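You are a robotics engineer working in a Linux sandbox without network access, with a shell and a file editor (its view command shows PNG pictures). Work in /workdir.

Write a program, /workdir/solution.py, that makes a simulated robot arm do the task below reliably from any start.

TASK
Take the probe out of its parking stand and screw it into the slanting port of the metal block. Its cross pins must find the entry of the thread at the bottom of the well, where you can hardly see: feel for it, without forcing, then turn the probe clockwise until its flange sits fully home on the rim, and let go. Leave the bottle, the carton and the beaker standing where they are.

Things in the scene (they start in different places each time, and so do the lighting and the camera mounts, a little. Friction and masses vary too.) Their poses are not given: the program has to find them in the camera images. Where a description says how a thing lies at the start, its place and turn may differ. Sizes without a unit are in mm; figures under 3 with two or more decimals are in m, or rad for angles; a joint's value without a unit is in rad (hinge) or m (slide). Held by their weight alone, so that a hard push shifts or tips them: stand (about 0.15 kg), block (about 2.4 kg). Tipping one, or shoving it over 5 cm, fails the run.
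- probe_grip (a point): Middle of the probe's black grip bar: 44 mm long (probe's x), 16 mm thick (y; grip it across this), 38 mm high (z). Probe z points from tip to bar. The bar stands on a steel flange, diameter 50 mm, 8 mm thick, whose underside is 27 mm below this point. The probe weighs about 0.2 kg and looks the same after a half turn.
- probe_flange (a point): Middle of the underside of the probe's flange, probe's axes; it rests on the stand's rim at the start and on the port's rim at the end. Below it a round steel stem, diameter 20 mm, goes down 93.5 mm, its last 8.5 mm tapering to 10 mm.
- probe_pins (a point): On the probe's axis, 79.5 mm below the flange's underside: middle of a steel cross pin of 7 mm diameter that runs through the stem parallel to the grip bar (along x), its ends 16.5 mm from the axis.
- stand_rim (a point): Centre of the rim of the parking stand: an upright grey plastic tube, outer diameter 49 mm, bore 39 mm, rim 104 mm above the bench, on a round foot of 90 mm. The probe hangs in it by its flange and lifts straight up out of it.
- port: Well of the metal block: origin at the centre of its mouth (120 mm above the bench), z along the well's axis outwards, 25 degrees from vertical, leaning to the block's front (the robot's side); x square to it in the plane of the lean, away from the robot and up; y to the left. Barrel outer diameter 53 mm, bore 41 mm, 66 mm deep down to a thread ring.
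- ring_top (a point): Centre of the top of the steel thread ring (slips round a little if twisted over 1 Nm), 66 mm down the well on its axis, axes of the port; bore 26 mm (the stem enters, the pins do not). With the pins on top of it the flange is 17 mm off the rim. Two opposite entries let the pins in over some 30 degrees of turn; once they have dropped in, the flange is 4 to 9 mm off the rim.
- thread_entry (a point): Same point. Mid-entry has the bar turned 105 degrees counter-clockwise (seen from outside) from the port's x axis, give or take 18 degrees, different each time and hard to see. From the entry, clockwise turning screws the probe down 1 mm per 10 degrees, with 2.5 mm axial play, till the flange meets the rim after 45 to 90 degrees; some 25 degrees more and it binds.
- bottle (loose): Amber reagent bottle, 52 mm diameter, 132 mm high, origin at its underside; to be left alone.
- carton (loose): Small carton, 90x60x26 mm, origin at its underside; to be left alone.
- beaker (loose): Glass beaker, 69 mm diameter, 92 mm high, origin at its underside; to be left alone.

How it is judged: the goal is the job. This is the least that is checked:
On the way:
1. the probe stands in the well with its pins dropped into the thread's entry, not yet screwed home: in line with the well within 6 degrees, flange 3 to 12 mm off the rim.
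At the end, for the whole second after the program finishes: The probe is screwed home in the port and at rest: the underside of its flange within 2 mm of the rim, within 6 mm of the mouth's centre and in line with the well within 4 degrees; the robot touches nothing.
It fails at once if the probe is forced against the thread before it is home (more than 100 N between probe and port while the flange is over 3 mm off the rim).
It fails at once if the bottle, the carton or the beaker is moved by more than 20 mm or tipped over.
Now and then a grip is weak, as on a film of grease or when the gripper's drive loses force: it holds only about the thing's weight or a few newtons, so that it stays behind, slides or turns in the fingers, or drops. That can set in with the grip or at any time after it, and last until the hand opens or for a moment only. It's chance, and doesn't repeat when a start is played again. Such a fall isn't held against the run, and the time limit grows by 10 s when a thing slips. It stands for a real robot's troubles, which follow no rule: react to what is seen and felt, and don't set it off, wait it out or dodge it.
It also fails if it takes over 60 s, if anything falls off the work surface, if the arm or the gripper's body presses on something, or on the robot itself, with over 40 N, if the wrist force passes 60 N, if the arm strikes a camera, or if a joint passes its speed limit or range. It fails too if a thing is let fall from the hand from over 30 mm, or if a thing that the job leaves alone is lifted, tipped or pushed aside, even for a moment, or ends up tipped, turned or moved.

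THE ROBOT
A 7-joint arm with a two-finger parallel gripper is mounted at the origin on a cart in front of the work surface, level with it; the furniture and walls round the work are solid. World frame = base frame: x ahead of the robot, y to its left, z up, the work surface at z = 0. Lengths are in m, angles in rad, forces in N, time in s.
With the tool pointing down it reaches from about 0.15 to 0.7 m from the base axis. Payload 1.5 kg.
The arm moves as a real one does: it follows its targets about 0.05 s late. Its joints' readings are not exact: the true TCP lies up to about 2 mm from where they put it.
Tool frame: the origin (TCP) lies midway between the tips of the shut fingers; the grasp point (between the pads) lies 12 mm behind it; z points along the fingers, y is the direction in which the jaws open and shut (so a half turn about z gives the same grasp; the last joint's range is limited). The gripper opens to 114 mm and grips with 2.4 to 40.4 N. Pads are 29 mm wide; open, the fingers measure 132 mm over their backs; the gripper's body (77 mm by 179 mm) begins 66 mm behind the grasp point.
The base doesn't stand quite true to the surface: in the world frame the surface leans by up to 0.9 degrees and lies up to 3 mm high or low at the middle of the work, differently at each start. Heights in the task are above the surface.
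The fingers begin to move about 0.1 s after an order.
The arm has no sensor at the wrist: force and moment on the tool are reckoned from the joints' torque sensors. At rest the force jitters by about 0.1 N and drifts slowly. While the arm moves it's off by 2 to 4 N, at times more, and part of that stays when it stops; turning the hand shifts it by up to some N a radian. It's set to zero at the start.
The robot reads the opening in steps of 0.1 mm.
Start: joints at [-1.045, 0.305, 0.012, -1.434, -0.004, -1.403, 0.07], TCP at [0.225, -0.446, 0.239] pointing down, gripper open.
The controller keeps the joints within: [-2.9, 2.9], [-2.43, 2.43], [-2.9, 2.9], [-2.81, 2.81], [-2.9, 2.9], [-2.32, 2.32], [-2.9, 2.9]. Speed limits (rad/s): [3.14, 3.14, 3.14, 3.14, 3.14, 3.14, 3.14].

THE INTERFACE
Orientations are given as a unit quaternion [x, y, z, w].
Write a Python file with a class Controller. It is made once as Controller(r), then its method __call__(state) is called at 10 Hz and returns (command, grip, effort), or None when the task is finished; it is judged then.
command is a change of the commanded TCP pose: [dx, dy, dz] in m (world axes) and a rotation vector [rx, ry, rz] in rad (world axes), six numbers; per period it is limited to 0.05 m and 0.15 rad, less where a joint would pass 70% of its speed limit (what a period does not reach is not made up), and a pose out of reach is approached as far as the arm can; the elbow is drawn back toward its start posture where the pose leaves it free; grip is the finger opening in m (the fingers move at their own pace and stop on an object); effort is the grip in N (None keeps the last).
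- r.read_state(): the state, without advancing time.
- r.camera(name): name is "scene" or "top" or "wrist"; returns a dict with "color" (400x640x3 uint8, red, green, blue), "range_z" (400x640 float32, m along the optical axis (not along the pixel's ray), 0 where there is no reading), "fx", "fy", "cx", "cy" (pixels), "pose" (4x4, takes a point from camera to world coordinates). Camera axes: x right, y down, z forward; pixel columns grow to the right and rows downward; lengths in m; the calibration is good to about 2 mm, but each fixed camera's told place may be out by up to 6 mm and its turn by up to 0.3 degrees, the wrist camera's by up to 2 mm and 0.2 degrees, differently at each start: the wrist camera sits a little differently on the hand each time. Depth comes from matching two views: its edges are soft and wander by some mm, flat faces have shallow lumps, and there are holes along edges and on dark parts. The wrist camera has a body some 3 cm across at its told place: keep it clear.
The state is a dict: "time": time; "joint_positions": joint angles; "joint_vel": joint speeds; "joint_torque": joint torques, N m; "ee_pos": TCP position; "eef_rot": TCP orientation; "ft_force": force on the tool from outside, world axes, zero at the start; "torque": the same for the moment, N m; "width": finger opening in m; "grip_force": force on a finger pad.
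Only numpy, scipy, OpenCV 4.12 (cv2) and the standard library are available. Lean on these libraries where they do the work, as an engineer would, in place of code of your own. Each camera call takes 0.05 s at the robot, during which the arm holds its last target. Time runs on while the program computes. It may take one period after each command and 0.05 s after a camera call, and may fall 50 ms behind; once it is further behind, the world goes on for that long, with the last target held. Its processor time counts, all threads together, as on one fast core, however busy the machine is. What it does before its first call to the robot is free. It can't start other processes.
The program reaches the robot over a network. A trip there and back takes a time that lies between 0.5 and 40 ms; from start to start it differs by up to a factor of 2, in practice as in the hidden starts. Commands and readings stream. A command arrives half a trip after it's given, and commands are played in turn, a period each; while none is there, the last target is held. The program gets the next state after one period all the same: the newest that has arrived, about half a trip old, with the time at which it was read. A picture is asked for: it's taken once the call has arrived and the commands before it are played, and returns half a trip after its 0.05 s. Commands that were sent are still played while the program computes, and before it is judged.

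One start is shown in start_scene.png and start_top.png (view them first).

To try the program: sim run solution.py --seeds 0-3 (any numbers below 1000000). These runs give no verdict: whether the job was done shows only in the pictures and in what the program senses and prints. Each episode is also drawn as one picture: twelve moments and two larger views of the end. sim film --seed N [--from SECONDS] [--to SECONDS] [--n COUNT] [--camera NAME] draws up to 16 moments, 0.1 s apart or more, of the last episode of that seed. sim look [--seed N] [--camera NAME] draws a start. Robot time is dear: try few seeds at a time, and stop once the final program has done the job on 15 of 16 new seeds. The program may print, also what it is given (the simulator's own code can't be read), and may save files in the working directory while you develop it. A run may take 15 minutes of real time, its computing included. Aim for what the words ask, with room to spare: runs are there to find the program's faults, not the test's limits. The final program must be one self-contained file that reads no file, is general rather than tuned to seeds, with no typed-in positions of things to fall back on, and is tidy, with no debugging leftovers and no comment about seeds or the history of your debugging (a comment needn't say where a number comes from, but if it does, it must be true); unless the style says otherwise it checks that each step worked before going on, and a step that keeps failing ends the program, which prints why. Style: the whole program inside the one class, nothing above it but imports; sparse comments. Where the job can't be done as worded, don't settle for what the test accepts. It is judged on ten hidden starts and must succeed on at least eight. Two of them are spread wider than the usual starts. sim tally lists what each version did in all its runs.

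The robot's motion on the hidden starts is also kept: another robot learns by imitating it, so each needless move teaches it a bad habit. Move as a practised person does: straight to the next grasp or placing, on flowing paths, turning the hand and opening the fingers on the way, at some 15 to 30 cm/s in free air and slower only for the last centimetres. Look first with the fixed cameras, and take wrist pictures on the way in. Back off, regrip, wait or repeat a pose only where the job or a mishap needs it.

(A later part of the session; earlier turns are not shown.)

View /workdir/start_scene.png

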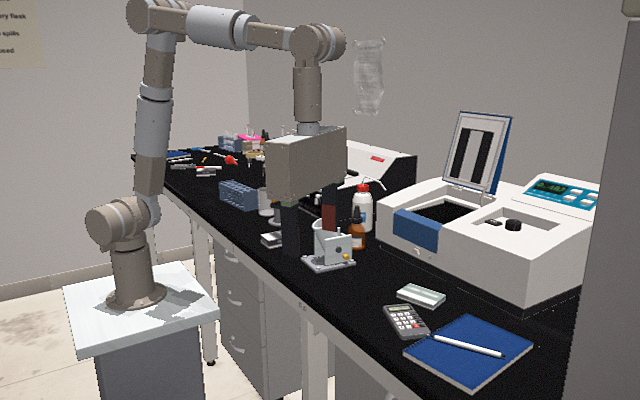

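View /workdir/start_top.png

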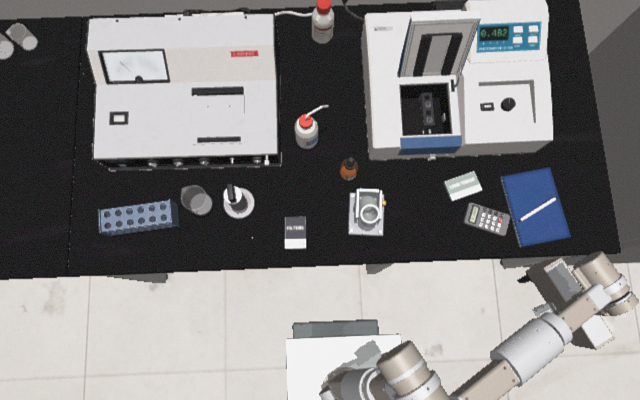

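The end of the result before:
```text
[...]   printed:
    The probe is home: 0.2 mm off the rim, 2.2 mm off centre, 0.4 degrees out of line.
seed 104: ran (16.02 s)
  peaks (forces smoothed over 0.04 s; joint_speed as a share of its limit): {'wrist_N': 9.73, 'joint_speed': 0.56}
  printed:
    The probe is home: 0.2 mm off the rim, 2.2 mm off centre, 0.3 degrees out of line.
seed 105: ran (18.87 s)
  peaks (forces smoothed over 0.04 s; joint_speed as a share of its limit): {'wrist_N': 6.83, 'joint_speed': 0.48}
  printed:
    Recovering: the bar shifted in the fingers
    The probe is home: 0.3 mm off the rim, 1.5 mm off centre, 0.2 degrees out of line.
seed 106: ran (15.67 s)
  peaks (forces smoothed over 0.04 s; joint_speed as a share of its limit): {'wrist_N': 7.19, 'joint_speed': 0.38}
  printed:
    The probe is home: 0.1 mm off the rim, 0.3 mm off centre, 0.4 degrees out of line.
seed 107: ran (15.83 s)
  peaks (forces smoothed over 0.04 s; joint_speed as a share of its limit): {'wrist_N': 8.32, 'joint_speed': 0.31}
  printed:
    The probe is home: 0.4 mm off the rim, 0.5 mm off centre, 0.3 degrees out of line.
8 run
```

```bash
cd /workdir; sim tally | tail -2; if ! ls pics/film_*_115.png 2>/dev/null; then sim run solution.py --seeds 108-115 | grep -v drawn; fi; sim tally; python3 -c "
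import cv2,glob,numpy as np
t=[cv2.resize(cv2.imread(glob.glob(f'pics/film_*_{s}.png')[0])[675:],None,fx=.55,fy=.55,interpolation=cv2.INTER_AREA) for s in range(100,116)];t+=[t[0]*0]*2
cv2.imwrite('b.png',np.vstack([np.hstack(t[i:i+3]) for i in range(0,18,3)]))"
```

View /workdir/b.png

```text
version 23, dev.py: 1 runs, on seeds 18; peak wrist force 10 N, highest fall 0 mm, largest shift of a thing to be left alone 0 mm
version 24, solution.py as it stands: 8 runs, on seeds 100-107; peak wrist force 10 N, highest fall 0 mm, largest shift of a thing to be left alone 2 mm
seed 108: ran (17.05 s)
  peaks (forces smoothed over 0.04 s; joint_speed as a share of its limit): {'wrist_N': 7.17, 'joint_speed': 0.7}
  printed:
    The probe is home: 0.3 mm off the rim, 1.4 mm off centre, 0.3 degrees out of line.
seed 109: ran (15.33 s)
  peaks (forces smoothed over 0.04 s; joint_speed as a share of its limit): {'wrist_N': 7.85, 'joint_speed': 0.32}
  printed:
    The probe is home: 0.4 mm off the rim, 0.8 mm off centre, 0.3 degrees out of line.
seed 110: ran (15.74 s)
  peaks (forces smoothed over 0.04 s; joint_speed as a share of its limit): {'wrist_N': 8.75, 'joint_speed': 0.31}
  printed:
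    The probe is home: 0.5 mm off the rim, 2.2 mm off centre, 0.3 degrees out of line.
seed 111: ran (16.94 s)
  peaks (forces smoothed over 0.04 s; joint_speed as a share of its limit): {'wrist_N': 9.12, 'joint_speed': 0.55}
  printed:
    The probe is home: 0.1 mm off the rim, 0.4 mm off centre, 0.6 degrees out of line.
seed 112: ran (16.42 s)
  peaks (forces smoothed over 0.04 s; joint_speed as a share of its limit): {'wrist_N': 9.64, 'joint_speed': 0.51}
  printed:
    The probe is home: 0.0 mm off the rim, 1.1 mm off centre, 0.5 degrees out of line.
seed 113: ran (17.17 s)
  peaks (forces smoothed over 0.04 s; joint_speed as a share of its limit): {'wrist_N': 6.47, 'joint_speed': 0.32}
  printed:
    The probe is home: 0.4 mm off the rim, 0.8 mm off centre, 0.2 degrees out of line.
seed 114: ran (15.45 s)
  peaks (forces smoothed over 0.04 s; joint_speed as a share of its limit): {'wrist_N': 9.34, 'joint_speed': 0.27}
  printed:
    The probe is home: 0.3 mm off the rim, 0.4 mm off centre, 0.4 degrees out of line.
seed 115: ran (15.95 s)
  peaks (forces smoothed over 0.04 s; joint_speed as a share of its limit): {'wrist_N': 13.77, 'joint_speed': 0.32}
  printed:
    The probe is home: 0.4 mm off the rim, 1.9 mm off centre, 0.3 degrees out of line.
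8 run
versions 1-12: 32 runs
version 13, dev.py: 1 runs, on seeds 14; peak wrist force 24 N, highest fall 7 mm, largest shift of a thing to be left alone 0 mm
version 14, dev.py: 2 runs, on seeds 15-16; peak wrist force 3 N, highest fall 147 mm, largest shift of a thing to be left alone 0 mm
version 15, dev.py: 1 runs, on seeds 13; peak wrist force 10 N, highest fall 0 mm, largest shift of a thing to be left alone 0 mm
version 16, dev.py: 1 runs, on seeds 14; peak wrist force 24 N, highest fall 7 mm, largest shift of a thing to be left alone 0 mm
version 17, dev.py: 1 runs, on seeds 16; peak wrist force 8 N, highest fall 146 mm, largest shift of a thing to be left alone 0 mm
version 18, dev.py: 1 runs, on seeds 8; peak wrist force 9 N, highest fall 0 mm, largest shift of a thing to be left alone 0 mm
version 19, dev.py: 1 runs, on seeds 7; peak wrist force 8 N, highest fall 0 mm, largest shift of a thing to be left alone 0 mm
version 20, dev.py: 1 runs, on seeds 15; peak wrist force 9 N, highest fall 110 mm, largest shift of a thing to be left alone 1 mm
version 21, dev.py: 1 runs, on seeds 17; peak wrist force 7 N, highest fall 0 mm, largest shift of a thing to be left alone 0 mm
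version 22, dev.py: 1 runs, on seeds 17; peak wrist force 8 N, highest fall 0 mm, largest shift of a thing to be left alone 0 mm
version 23, dev.py: 1 runs, on seeds 18; peak wrist force 10 N, highest fall 0 mm, largest shift of a thing to be left alone 0 mm
version 24, solution.py as it stands: 16 runs, on seeds 100-115; peak wrist force 14 N, highest fall 0 mm, largest shift of a thing to be left alone 2 mm
```

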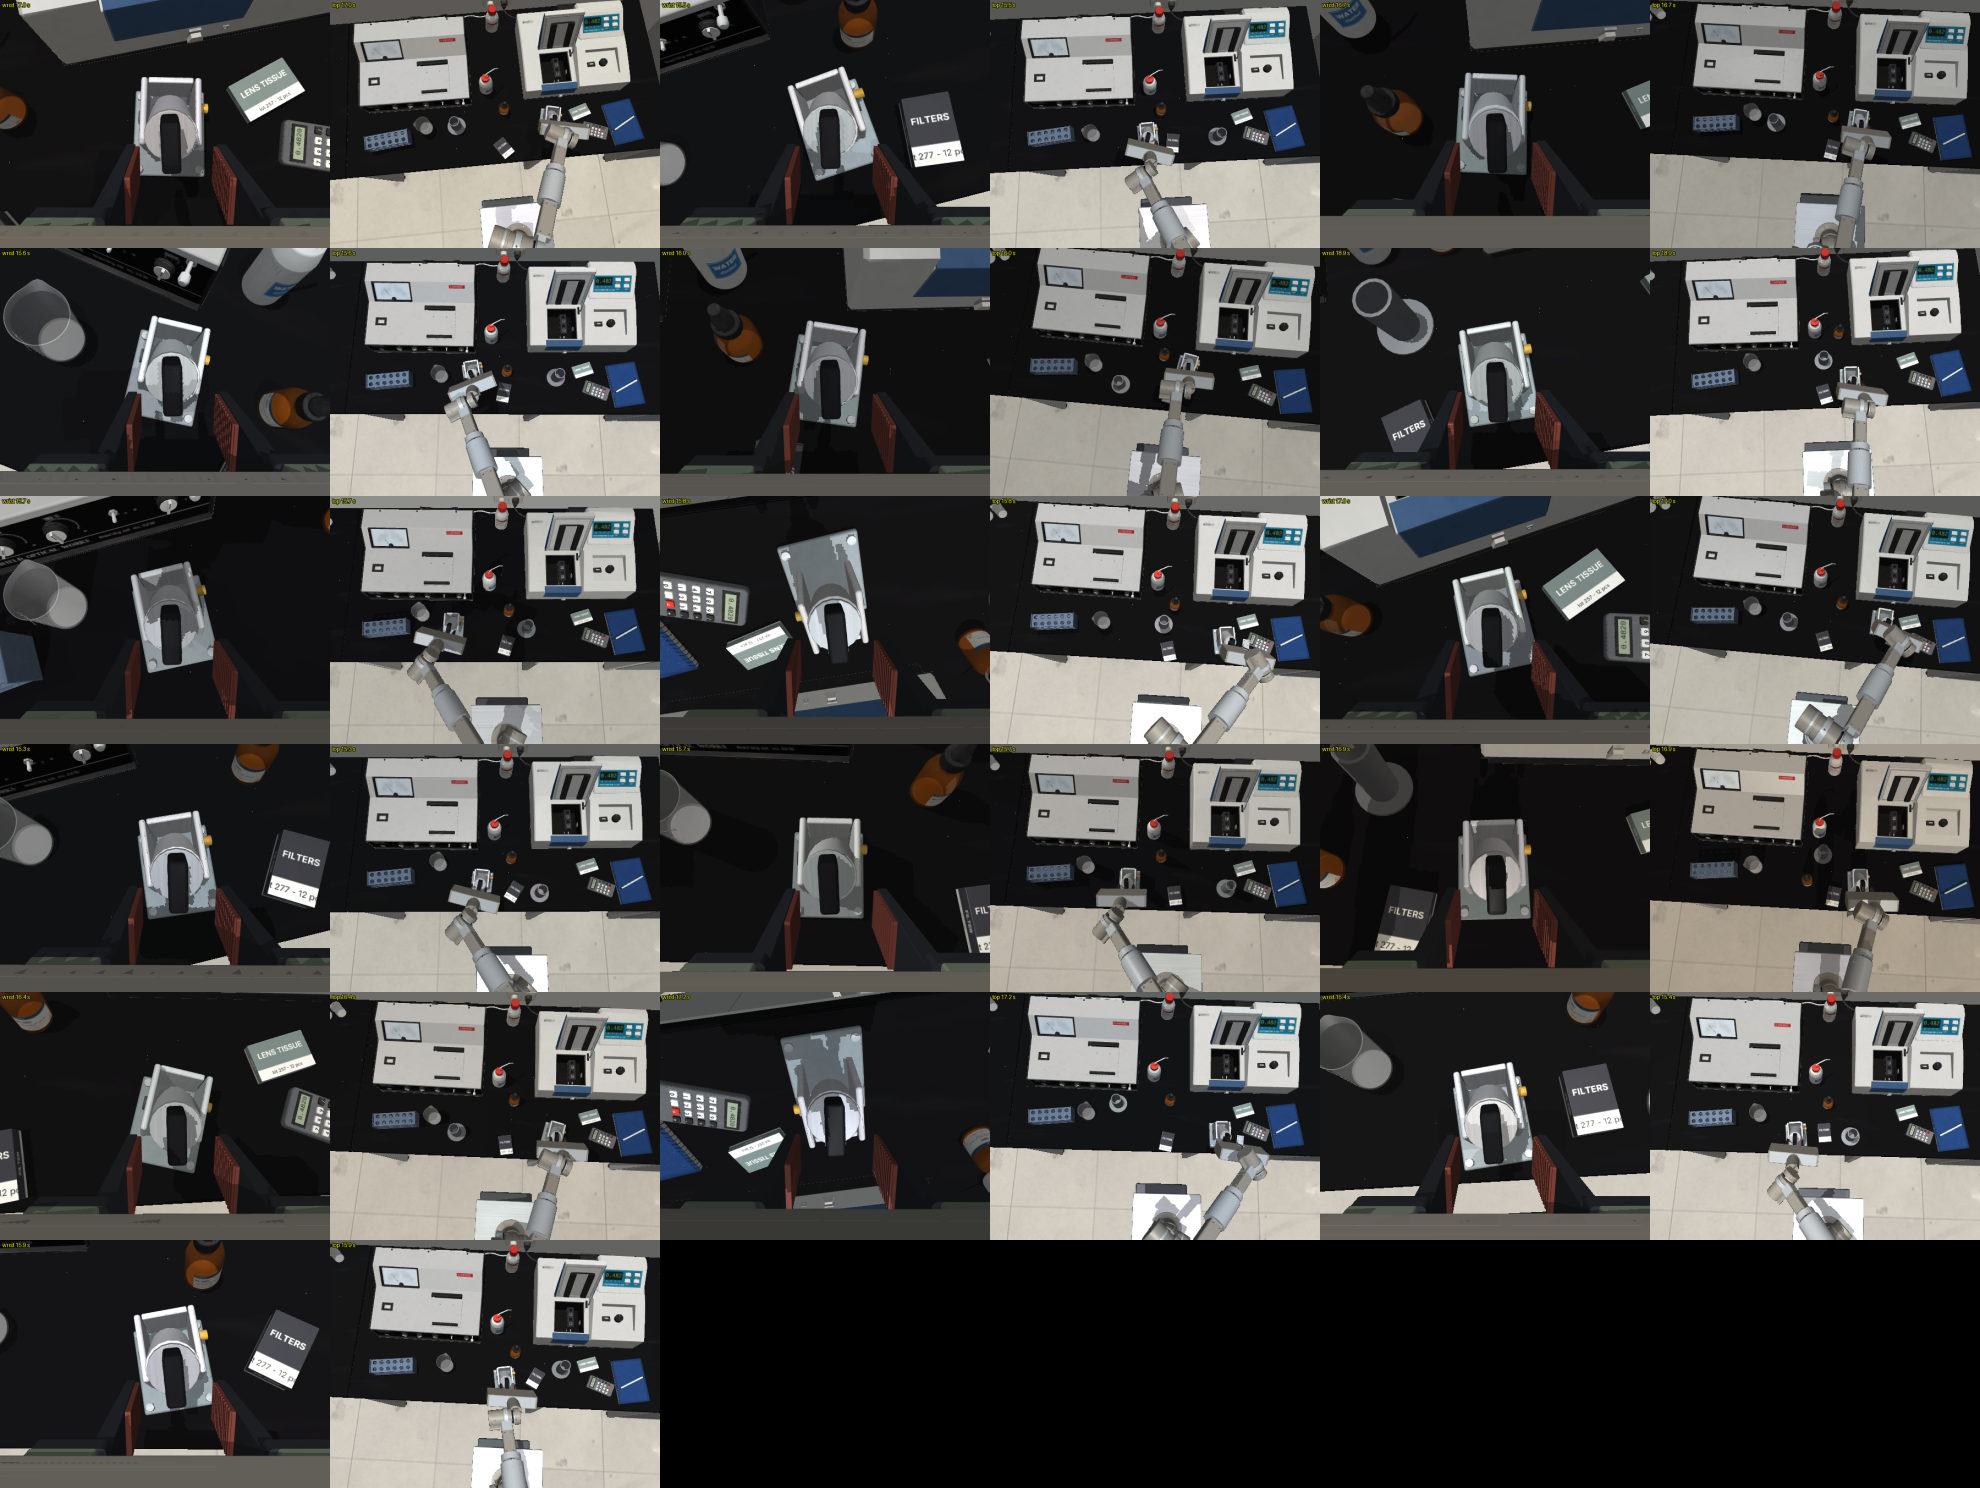

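```bash
cd /workdir; for s in 100 101 102 103 104 105 106 107; do f=$(sim film --seed $s --camera top --n 2 | awk '{print $NF}'); cp $f d/ends_$s.png; done; python3 -c "
import cv2;print(cv2.imread('d/ends_105.png').shape)"; cp $(sim film --seed 105 --from 3 --to 8 --n 12 | awk '{print $NF}') a.png
```

View /workdir/a.png

View /workdir/d/ends_105.png

```text
(450, 1200, 3)
```

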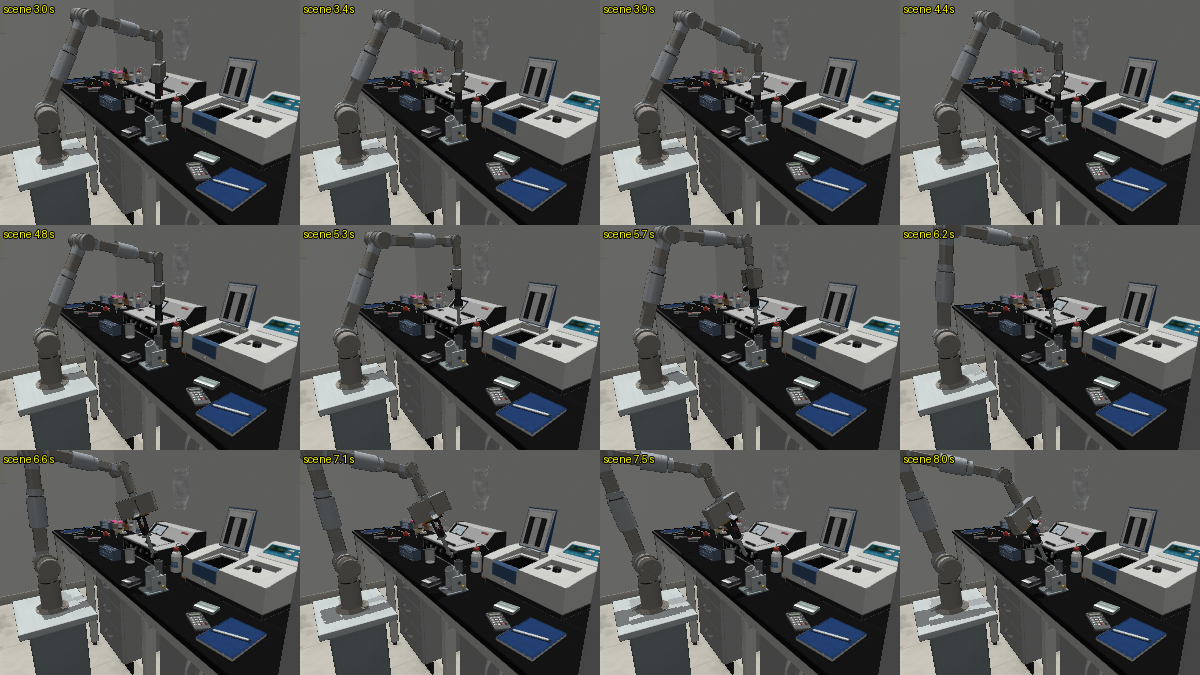

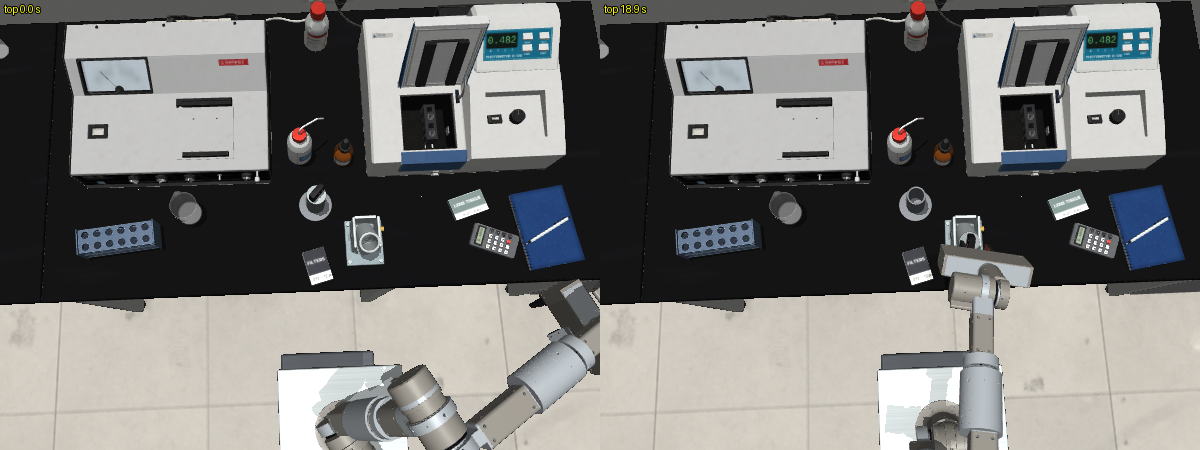

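```bash
cd /workdir; python3 -c "
import cv2,numpy as np
t=[]
for s in range(100,108):
    im=cv2.imread(f'd/ends_{s}.png');a,b=im[120:310,120:450],im[120:310,720:1050];o=a.copy();o[cv2.absdiff(a,b).max(2)>12]=(0,0,255);t.append(cv2.resize(o,None,fx=2.5,fy=2.5,interpolation=0))
cv2.imwrite('a.png',np.vstack([np.hstack(t[i:i+2]) for i in range(0,8,2)]))"
```

View /workdir/a.png

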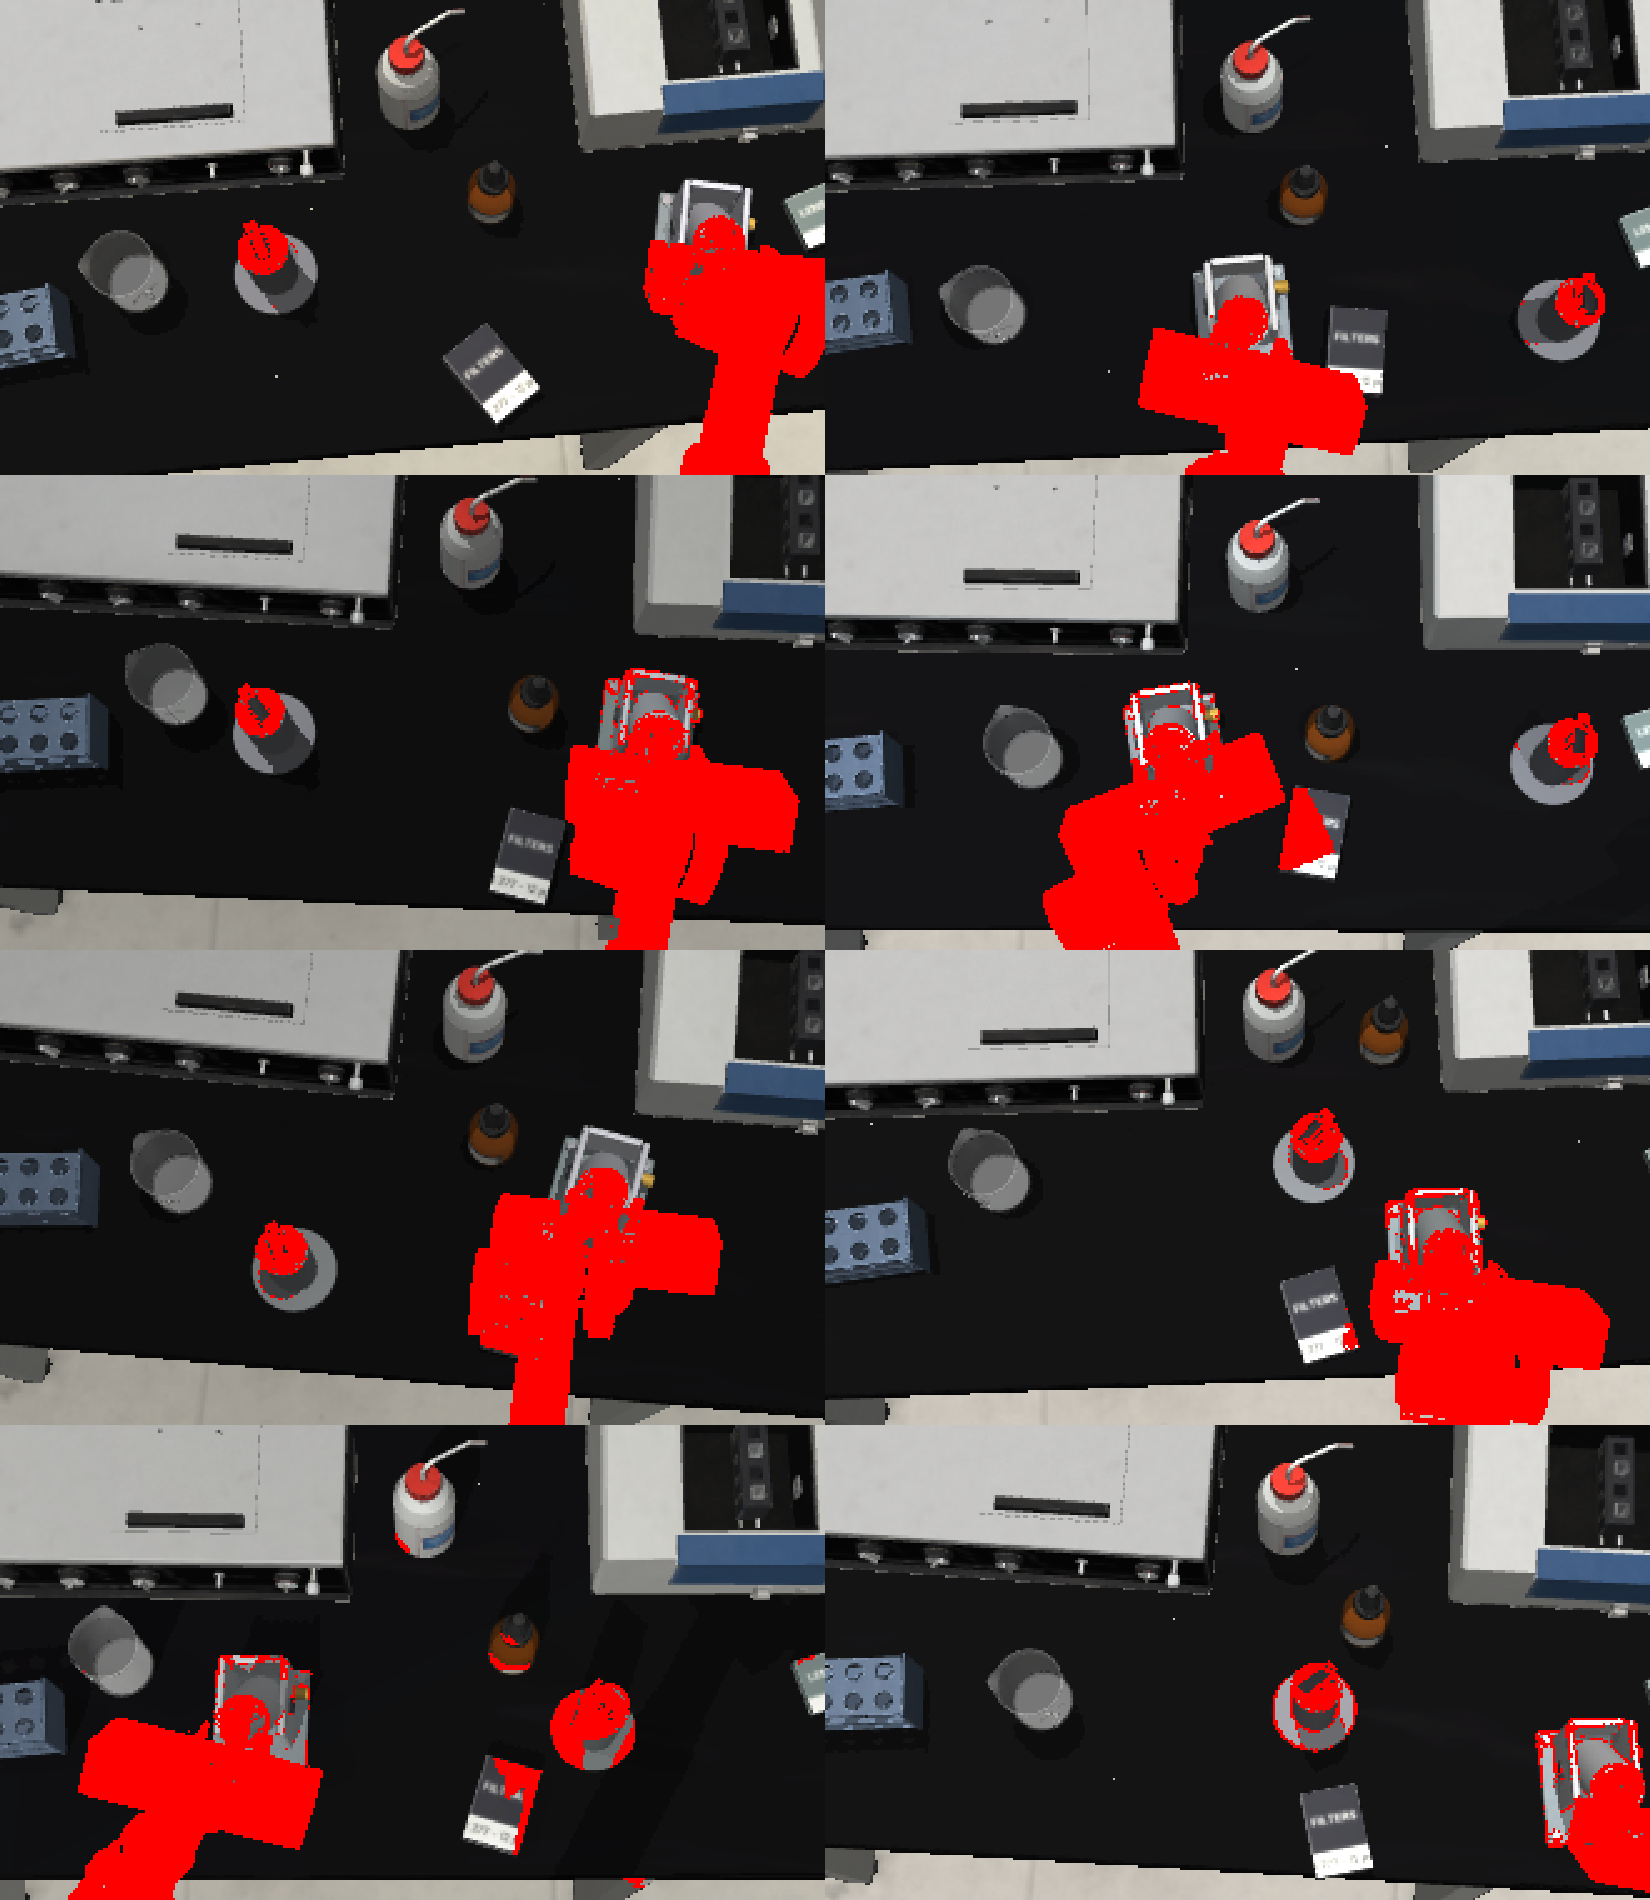

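```bash
cd /workdir; grep -nE "print|dbg|seed|pickle|self\.trim|# " solution.py; head -11 solution.py; grep -cE '^[^ ]' solution.py; mkdir -p /tmp/scratch; for f in *; do case $f in solution.py|start_*.png|pics) ;; *) mv $f /tmp/scratch/;; esac; done; ls; sim tally | tail -1
```

```text
23:    BLEND = 4  # periods over which a corner is rounded
28:    FIRST_ANGLE = np.radians(115)  # in the entry, or short of it when turning clockwise
33:    SNUG_LAG = np.radians(0.5)  # the wrist gives about 2.5 degrees per N m
49:        self.hold = self.first_hold = self.full_hold  # the probe in the hand's frame
66:            print("Stopped:", failure)
69:    # ---- the job: each step returns the next ----
76:        self.half_turn = -np.pi if self.yaw(self.block) - bearing > np.radians(26) else 0.0  # spares the last joint
86:                print("Recovering:", mishap)
120:            if not self.held_by_ends:  # with the bar level, gravity keeps a loose probe in line
126:        for _ in range(12):  # the pins go in only once the arm runs true
205:        print(f"The probe is home: {seating}.")
207:    # ---- recovery ----
356:    # ---- grip and touch ----
420:    # ---- motion ----
442:            way[3:] *= 1 - 2 * np.pi / turn  # the short way round would pass the last joint's stop
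470:    # ---- geometry ----
514:        # The block's origin is on the bench under the mouth, the probe's under its flange.
547:    # ---- vision ----
633:        fall *= np.where(after < view.dark, 1.0, 0.3 * (after < 0.62 * before))  # glare can lift the black
import itertools
from collections import deque
from contextlib import suppress
from types import SimpleNamespace

import cv2
import numpy as np
from scipy.spatial.transform import Rotation


class Controller:
8
pics
solution.py
start_scene.png
start_top.png
version 24, solution.py as it stands: 16 runs, on seeds 100-115; peak wrist force 14 N, highest fall 0 mm, largest shift of a thing to be left alone 2 mm
```

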